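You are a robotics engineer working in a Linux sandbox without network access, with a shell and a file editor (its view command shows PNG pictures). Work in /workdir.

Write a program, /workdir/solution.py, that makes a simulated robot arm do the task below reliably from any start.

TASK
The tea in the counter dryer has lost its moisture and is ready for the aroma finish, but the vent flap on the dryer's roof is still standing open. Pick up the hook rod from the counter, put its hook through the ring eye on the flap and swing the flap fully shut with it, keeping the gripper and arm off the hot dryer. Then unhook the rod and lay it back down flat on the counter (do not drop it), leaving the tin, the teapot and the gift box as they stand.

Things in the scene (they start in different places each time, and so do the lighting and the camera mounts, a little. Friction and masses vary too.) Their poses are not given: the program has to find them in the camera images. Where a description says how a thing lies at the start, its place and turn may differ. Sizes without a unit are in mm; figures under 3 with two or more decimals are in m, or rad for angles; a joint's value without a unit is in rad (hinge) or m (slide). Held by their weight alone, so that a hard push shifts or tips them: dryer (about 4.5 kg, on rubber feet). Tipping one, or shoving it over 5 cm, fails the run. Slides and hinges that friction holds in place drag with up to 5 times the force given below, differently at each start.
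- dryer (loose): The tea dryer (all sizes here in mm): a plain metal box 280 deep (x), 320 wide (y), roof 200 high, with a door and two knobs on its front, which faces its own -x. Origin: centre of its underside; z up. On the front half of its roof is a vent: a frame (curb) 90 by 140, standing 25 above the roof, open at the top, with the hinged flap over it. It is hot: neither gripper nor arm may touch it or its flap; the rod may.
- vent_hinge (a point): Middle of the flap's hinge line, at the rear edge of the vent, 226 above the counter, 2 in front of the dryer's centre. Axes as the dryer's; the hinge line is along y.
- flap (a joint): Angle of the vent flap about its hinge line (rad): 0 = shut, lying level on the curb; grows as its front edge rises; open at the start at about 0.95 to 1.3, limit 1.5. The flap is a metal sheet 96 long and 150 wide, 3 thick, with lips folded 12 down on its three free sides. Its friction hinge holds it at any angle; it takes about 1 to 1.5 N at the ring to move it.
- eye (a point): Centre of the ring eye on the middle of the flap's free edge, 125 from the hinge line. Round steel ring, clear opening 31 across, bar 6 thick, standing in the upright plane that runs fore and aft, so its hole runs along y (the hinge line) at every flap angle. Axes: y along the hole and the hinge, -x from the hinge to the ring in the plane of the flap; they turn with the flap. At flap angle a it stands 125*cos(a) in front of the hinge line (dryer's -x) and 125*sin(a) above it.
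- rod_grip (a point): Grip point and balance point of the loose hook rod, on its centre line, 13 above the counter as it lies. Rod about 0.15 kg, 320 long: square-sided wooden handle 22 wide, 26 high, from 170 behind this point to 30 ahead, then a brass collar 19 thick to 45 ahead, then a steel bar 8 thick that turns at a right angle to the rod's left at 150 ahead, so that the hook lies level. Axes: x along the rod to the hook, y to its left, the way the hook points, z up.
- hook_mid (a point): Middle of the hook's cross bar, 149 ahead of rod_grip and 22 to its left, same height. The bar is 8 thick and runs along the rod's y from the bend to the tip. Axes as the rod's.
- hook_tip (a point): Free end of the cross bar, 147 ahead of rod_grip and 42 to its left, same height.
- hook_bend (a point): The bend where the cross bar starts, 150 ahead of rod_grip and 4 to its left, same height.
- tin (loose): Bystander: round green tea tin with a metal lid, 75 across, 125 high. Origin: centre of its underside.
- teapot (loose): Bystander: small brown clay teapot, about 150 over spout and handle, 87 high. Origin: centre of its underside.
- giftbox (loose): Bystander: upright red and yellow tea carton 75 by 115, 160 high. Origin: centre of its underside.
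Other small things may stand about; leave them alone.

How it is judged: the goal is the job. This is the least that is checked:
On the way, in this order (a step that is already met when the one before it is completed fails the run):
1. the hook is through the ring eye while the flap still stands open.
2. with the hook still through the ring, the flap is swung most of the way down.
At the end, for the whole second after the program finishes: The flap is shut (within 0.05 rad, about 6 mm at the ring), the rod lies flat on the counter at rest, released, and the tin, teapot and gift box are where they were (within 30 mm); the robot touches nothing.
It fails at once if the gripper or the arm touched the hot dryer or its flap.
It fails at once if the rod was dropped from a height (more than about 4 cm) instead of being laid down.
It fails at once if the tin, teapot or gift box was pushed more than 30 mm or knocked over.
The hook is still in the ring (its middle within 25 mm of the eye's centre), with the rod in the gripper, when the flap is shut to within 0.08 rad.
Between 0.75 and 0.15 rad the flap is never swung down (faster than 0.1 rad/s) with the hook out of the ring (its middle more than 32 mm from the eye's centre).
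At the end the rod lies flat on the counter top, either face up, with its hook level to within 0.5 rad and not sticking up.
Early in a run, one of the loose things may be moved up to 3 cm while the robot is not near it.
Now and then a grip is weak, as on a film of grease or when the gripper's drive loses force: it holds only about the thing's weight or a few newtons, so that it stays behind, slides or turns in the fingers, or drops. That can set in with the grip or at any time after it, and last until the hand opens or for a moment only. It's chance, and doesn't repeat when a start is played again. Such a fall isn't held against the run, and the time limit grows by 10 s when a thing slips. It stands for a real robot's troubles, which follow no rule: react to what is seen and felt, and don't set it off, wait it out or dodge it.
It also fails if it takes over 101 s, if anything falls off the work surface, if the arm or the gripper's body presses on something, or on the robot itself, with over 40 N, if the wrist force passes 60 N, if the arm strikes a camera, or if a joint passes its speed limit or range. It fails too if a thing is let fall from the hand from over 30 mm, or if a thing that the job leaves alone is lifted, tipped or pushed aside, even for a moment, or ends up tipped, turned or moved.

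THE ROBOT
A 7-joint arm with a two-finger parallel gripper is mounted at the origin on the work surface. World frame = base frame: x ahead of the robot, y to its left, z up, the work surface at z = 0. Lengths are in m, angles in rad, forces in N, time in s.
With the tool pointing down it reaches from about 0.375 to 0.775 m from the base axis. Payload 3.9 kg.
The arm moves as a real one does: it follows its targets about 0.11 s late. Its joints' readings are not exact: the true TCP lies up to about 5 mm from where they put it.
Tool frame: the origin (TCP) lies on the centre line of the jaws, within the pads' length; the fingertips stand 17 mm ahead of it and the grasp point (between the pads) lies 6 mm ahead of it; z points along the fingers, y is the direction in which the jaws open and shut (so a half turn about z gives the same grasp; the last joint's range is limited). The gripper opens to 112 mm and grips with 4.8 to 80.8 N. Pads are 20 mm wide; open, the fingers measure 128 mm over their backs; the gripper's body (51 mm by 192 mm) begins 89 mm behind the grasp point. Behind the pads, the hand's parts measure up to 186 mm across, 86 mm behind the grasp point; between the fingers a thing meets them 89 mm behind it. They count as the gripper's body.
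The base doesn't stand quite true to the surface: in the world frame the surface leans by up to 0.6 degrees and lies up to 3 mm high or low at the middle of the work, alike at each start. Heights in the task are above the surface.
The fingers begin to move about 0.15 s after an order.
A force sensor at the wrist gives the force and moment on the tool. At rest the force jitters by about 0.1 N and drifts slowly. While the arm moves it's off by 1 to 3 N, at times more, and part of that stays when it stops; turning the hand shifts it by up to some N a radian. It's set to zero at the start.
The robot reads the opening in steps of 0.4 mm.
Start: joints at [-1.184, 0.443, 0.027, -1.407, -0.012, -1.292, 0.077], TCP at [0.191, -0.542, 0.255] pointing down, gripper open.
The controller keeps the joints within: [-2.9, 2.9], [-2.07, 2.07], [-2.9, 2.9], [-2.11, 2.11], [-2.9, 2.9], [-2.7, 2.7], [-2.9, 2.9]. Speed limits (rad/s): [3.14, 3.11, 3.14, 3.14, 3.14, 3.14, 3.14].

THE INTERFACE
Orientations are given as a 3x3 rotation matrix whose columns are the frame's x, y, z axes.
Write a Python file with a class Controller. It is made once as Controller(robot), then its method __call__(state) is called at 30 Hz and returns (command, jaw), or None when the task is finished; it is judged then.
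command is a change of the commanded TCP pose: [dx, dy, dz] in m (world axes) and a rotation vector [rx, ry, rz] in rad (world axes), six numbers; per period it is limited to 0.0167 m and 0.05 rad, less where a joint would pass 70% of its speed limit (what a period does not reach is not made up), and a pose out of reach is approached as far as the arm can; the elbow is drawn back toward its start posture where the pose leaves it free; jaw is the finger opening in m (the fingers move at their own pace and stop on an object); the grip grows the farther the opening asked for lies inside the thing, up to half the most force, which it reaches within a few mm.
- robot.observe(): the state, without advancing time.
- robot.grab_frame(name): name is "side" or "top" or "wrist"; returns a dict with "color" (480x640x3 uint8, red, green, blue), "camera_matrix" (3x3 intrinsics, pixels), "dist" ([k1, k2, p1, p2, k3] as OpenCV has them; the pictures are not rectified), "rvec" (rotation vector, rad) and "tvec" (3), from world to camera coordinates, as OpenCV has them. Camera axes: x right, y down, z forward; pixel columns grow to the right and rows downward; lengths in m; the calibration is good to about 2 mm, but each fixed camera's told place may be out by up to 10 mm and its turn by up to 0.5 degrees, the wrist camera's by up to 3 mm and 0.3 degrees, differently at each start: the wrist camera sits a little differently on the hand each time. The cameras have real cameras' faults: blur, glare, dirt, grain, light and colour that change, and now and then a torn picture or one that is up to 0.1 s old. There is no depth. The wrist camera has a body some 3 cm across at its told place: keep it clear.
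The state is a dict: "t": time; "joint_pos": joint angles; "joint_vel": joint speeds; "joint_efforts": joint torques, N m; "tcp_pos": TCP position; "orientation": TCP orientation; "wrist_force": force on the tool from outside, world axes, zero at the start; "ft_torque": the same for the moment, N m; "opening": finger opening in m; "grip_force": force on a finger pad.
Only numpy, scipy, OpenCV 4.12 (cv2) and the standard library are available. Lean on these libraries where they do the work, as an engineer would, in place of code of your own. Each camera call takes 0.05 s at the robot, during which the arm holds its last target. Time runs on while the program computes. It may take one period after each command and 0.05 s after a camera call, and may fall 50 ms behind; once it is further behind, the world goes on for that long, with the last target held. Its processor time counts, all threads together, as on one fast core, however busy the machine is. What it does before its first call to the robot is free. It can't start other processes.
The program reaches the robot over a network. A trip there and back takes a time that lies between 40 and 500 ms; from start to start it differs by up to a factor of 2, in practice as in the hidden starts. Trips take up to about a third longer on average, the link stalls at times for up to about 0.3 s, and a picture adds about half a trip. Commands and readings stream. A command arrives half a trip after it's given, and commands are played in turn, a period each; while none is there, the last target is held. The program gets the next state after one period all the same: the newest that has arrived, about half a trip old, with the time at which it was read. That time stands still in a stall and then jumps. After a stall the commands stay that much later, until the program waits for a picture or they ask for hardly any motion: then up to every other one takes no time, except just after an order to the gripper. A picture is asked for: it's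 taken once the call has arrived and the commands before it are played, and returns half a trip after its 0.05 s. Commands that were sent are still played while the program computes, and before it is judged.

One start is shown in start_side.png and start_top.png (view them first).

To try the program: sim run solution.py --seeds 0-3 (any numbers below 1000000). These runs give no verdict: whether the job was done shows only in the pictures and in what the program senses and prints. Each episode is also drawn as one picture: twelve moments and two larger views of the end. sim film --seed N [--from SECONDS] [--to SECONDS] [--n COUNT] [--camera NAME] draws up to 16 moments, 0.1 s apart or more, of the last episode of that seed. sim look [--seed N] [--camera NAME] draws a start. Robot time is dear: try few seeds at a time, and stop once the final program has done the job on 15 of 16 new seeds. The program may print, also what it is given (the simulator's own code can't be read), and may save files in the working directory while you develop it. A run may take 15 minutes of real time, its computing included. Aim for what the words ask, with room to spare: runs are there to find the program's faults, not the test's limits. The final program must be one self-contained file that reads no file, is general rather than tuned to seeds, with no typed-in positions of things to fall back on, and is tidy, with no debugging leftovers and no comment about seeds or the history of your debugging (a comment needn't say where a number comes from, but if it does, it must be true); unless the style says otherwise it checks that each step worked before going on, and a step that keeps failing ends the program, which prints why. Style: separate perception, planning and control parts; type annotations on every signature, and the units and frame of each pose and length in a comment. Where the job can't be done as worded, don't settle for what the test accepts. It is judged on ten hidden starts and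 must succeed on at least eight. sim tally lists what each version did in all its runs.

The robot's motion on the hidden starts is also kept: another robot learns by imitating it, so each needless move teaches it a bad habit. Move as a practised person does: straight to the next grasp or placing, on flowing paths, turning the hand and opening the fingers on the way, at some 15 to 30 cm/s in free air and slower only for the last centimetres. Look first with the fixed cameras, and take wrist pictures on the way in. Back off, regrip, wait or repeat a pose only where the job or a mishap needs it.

View /workdir/start_side.png

View /workdir/start_top.png

```bash
cd /workdir; ls -la; sim --help; nproc; python3 -c "import sys,scipy,numpy;print(sys.version,scipy.__version__,numpy.__version__)"; pip list 2>/dev/null
```

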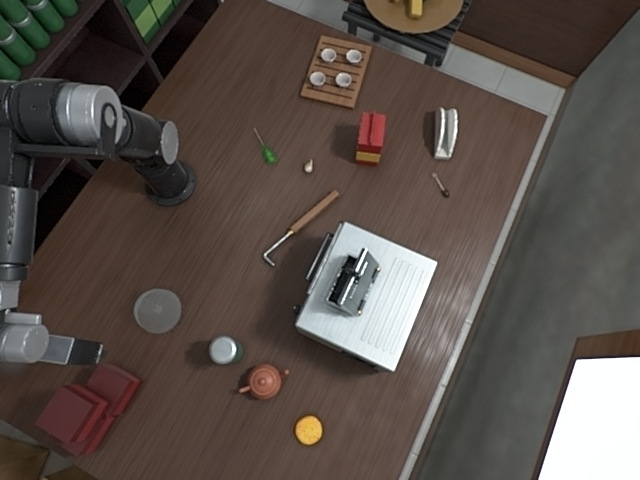

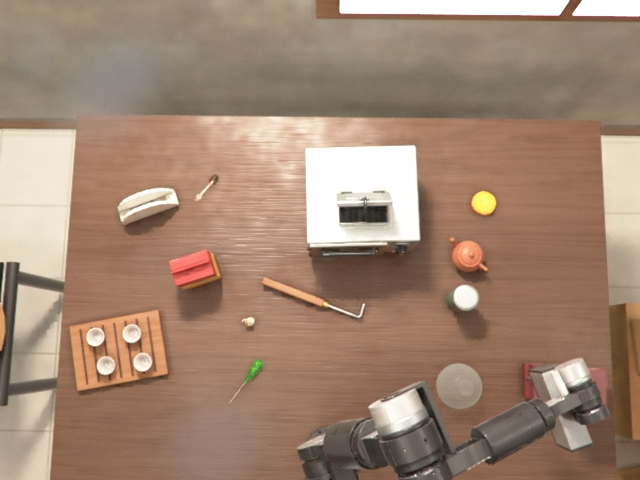

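```text
total 740
drwxr-xr-x  3 agent agent   4096 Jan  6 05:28 .
drwxr-xr-x 23 root  root    4096 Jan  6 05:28 ..
drwxr-xr-x  2 agent agent   4096 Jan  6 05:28 pics
-rw-r--r--  1 agent agent 373040 Jan  1  1970 start_side.png
-rw-r--r--  1 agent agent 365935 Jan  1  1970 start_top.png
usage: sim [-h] {run,look,film,tally} ...

positional arguments:
  {run,look,film,tally}

options:
  -h, --help            show this help message and exit
4
3.13.15 (main, Aug  5 2026, 12:25:43) [GCC 15.3.0] 1.16.1 2.3.5
```

```bash
cd /workdir; for c in run look film tally; do sim $c --help; done; ls pics; for s in 0 1 2 3; do sim look --seed $s; done; ls -la . pics
```

```text
usage: sim run [-h] [--seeds SEEDS] [--film] program

positional arguments:
  program

options:
  -h, --help     show this help message and exit
  --seeds SEEDS
  --film
usage: sim look [-h] [--seed SEED] [--camera CAMERA]

options:
  -h, --help       show this help message and exit
  --seed SEED
  --camera CAMERA
usage: sim film [-h] [--seed SEED] [--from START] [--to STOP] [--n N]
                [--camera CAMERA]

options:
  -h, --help       show this help message and exit
  --seed SEED
  --from START
  --to STOP
  --n N
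  --camera CAMERA
usage: sim tally [-h] [program]

positional arguments:
  program

options:
  -h, --help  show this help message and exit
picture: /workdir/pics/look_1.png
picture: /workdir/pics/look_2.png
picture: /workdir/pics/look_3.png
picture: /workdir/pics/look_4.png
.:
total 740
drwxr-xr-x  3 agent agent   4096 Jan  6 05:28 .
drwxr-xr-x 23 root  root    4096 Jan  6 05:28 ..
drwxr-xr-x  2 agent agent   4096 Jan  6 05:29 pics
-rw-r--r--  1 agent agent 373040 Jan  1  1970 start_side.png
-rw-r--r--  1 agent agent 365935 Jan  1  1970 start_top.png

pics:
total 1508
drwxr-xr-x 2 agent agent   4096 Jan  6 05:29 .
drwxr-xr-x 3 agent agent   4096 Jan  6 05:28 ..
-rw-r--r-- 1 agent agent 380493 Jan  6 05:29 look_1.png
-rw-r--r-- 1 agent agent 379726 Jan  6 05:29 look_2.png
-rw-r--r-- 1 agent agent 392835 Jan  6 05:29 look_3.png
-rw-r--r-- 1 agent agent 376856 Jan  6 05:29 look_4.png
```

```bash
cd /workdir; python3 -c "
import cv2,numpy as np
a=[cv2.imread(f'pics/look_{i}.png') for i in (1,2,3,4)];print(a[0].shape)
cv2.imwrite('m.png',np.vstack([np.hstack(a[:2]),np.hstack(a[2:])]))"
cat > probe.py <<'E'
import numpy as np, pickle, cv2, time, os
class Controller:
    def __init__(s, robot):
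        s.r=robot
        d={n:robot.grab_frame(n) for n in ('side','top','wrist')}
        d['state']=robot.observe()
        os.makedirs('data',exist_ok=True)
        n=len(os.listdir('data'))
        pickle.dump(d,open(f'data/s{n}_{os.getpid()}.pk','wb'))
        for k in ('side','top','wrist'):
            print(k,{a:np.round(b,4).tolist() for a,b in d[k].items() if a!='color'})
            R=cv2.Rodrigues(np.array(d[k]['rvec']))[0];print(-R.T@np.ravel(d[k]['tvec']), R.round(2).tolist())
        print(d['state'])
    def __call__(s,st): return None
E
sim run probe.py --seeds 0; ls data pics
```

View /workdir/m.png

```text
(480, 640, 3)
seed 0: ran (2.45 s)
  peaks (forces smoothed over 0.04 s; joint_speed as a share of its limit): {'wrist_N': 0.02, 'joint_speed': 0.0}
  printed:
    side {'camera_matrix': [[426.16, 0.0, 319.5], [0.0, 426.16, 239.5], [0.0, 0.0, 1.0]], 'dist': [-0.05, 0.06, 0.0, 0.0, 0.0], 'rvec': [2.757, 0.6444, -0.1095], 'tvec': [-0.5089, -0.1701, 1.4103]}
    [ 0.72839085 -0.31108744  1.28440112] [[0.9, 0.44, -0.0], [0.42, -0.85, -0.31], [-0.14, 0.28, -0.95]]
    top {'camera_matrix': [[608.4, 0.0, 325.6333], [0.0, 608.4, 259.5], [0.0, 0.0, 1.0]], 'dist': [-0.0055, 0.0, 0.0, 0.0, 0.0], 'rvec': [2.1461, -2.1669, 0.1527], 'tvec': [0.0061, 0.5938, 1.8079]}
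    [0.34895722 0.01711433 1.8705811 ] [[-0.01, -1.0, 0.01], [-0.99, 0.01, -0.13], [0.13, -0.01, -0.99]]
    wrist {'camera_matrix': [[461.42, 0.0, 320.74], [0.0, 461.4, 245.12], [0.0, 0.0, 1.0]], 'dist': [0.0055, -0.0467, -0.0002, -0.0003, 0.0321], 'rvec': [-0.5151, 3.0275, 0.4047], 'tvec': [-0.0163, 0.5195, 0.5856]}
    [ 0.20107619 -0.62364623  0.42867893] [[-0.94, -0.33, -0.0], [-0.32, 0.91, 0.26], [-0.09, 0.25, -0.96]]
    {'t': 1.0167, 'joint_pos': array([-1.18409955,  0.4435337 ,  0.02748176, -1.40802213, -0.01209411,
           -1.29159083,  0.07700449]), 'joint_vel': array([-1.63309353e-04,  1.00344367e-03,  1.06146432e-03,  2.09054612e-03,
           -1.08350063e-05, -1.84996201e-03,  1.71956988e-04]), 'joint_efforts': array([ 1.78201922e-01, -3.28103016e+01, -1.44742944e+00,  1.29674588e+01,
           -7.20736990e-01, -2.24720875e-02,  5.74490007e-03]), 'tcp_pos': array([ 0.19050414, -0.54216693,  0.25482669]), 'orientation': array([[ 3.31473771e-01, -9.43464349e-01, -4.02769241e-04],
           [-9.43463401e-01, -3.31474009e-01,  1.33882045e-03],
           [-1.39663690e-03, -6.37858235e-05, -9.99999023e-01]]), 'wrist_force': array([-0.05252629, -0.12158705, -0.08374926]), 'ft_torque': array([-0.00466225, -0.00010143, -0.00118587]), 'grip_force': 0.0, 'opening': 0.112219}
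1 run
data:
s0_1127.pk

pics:
look_1.png
look_2.png
look_3.png
look_4.png
```

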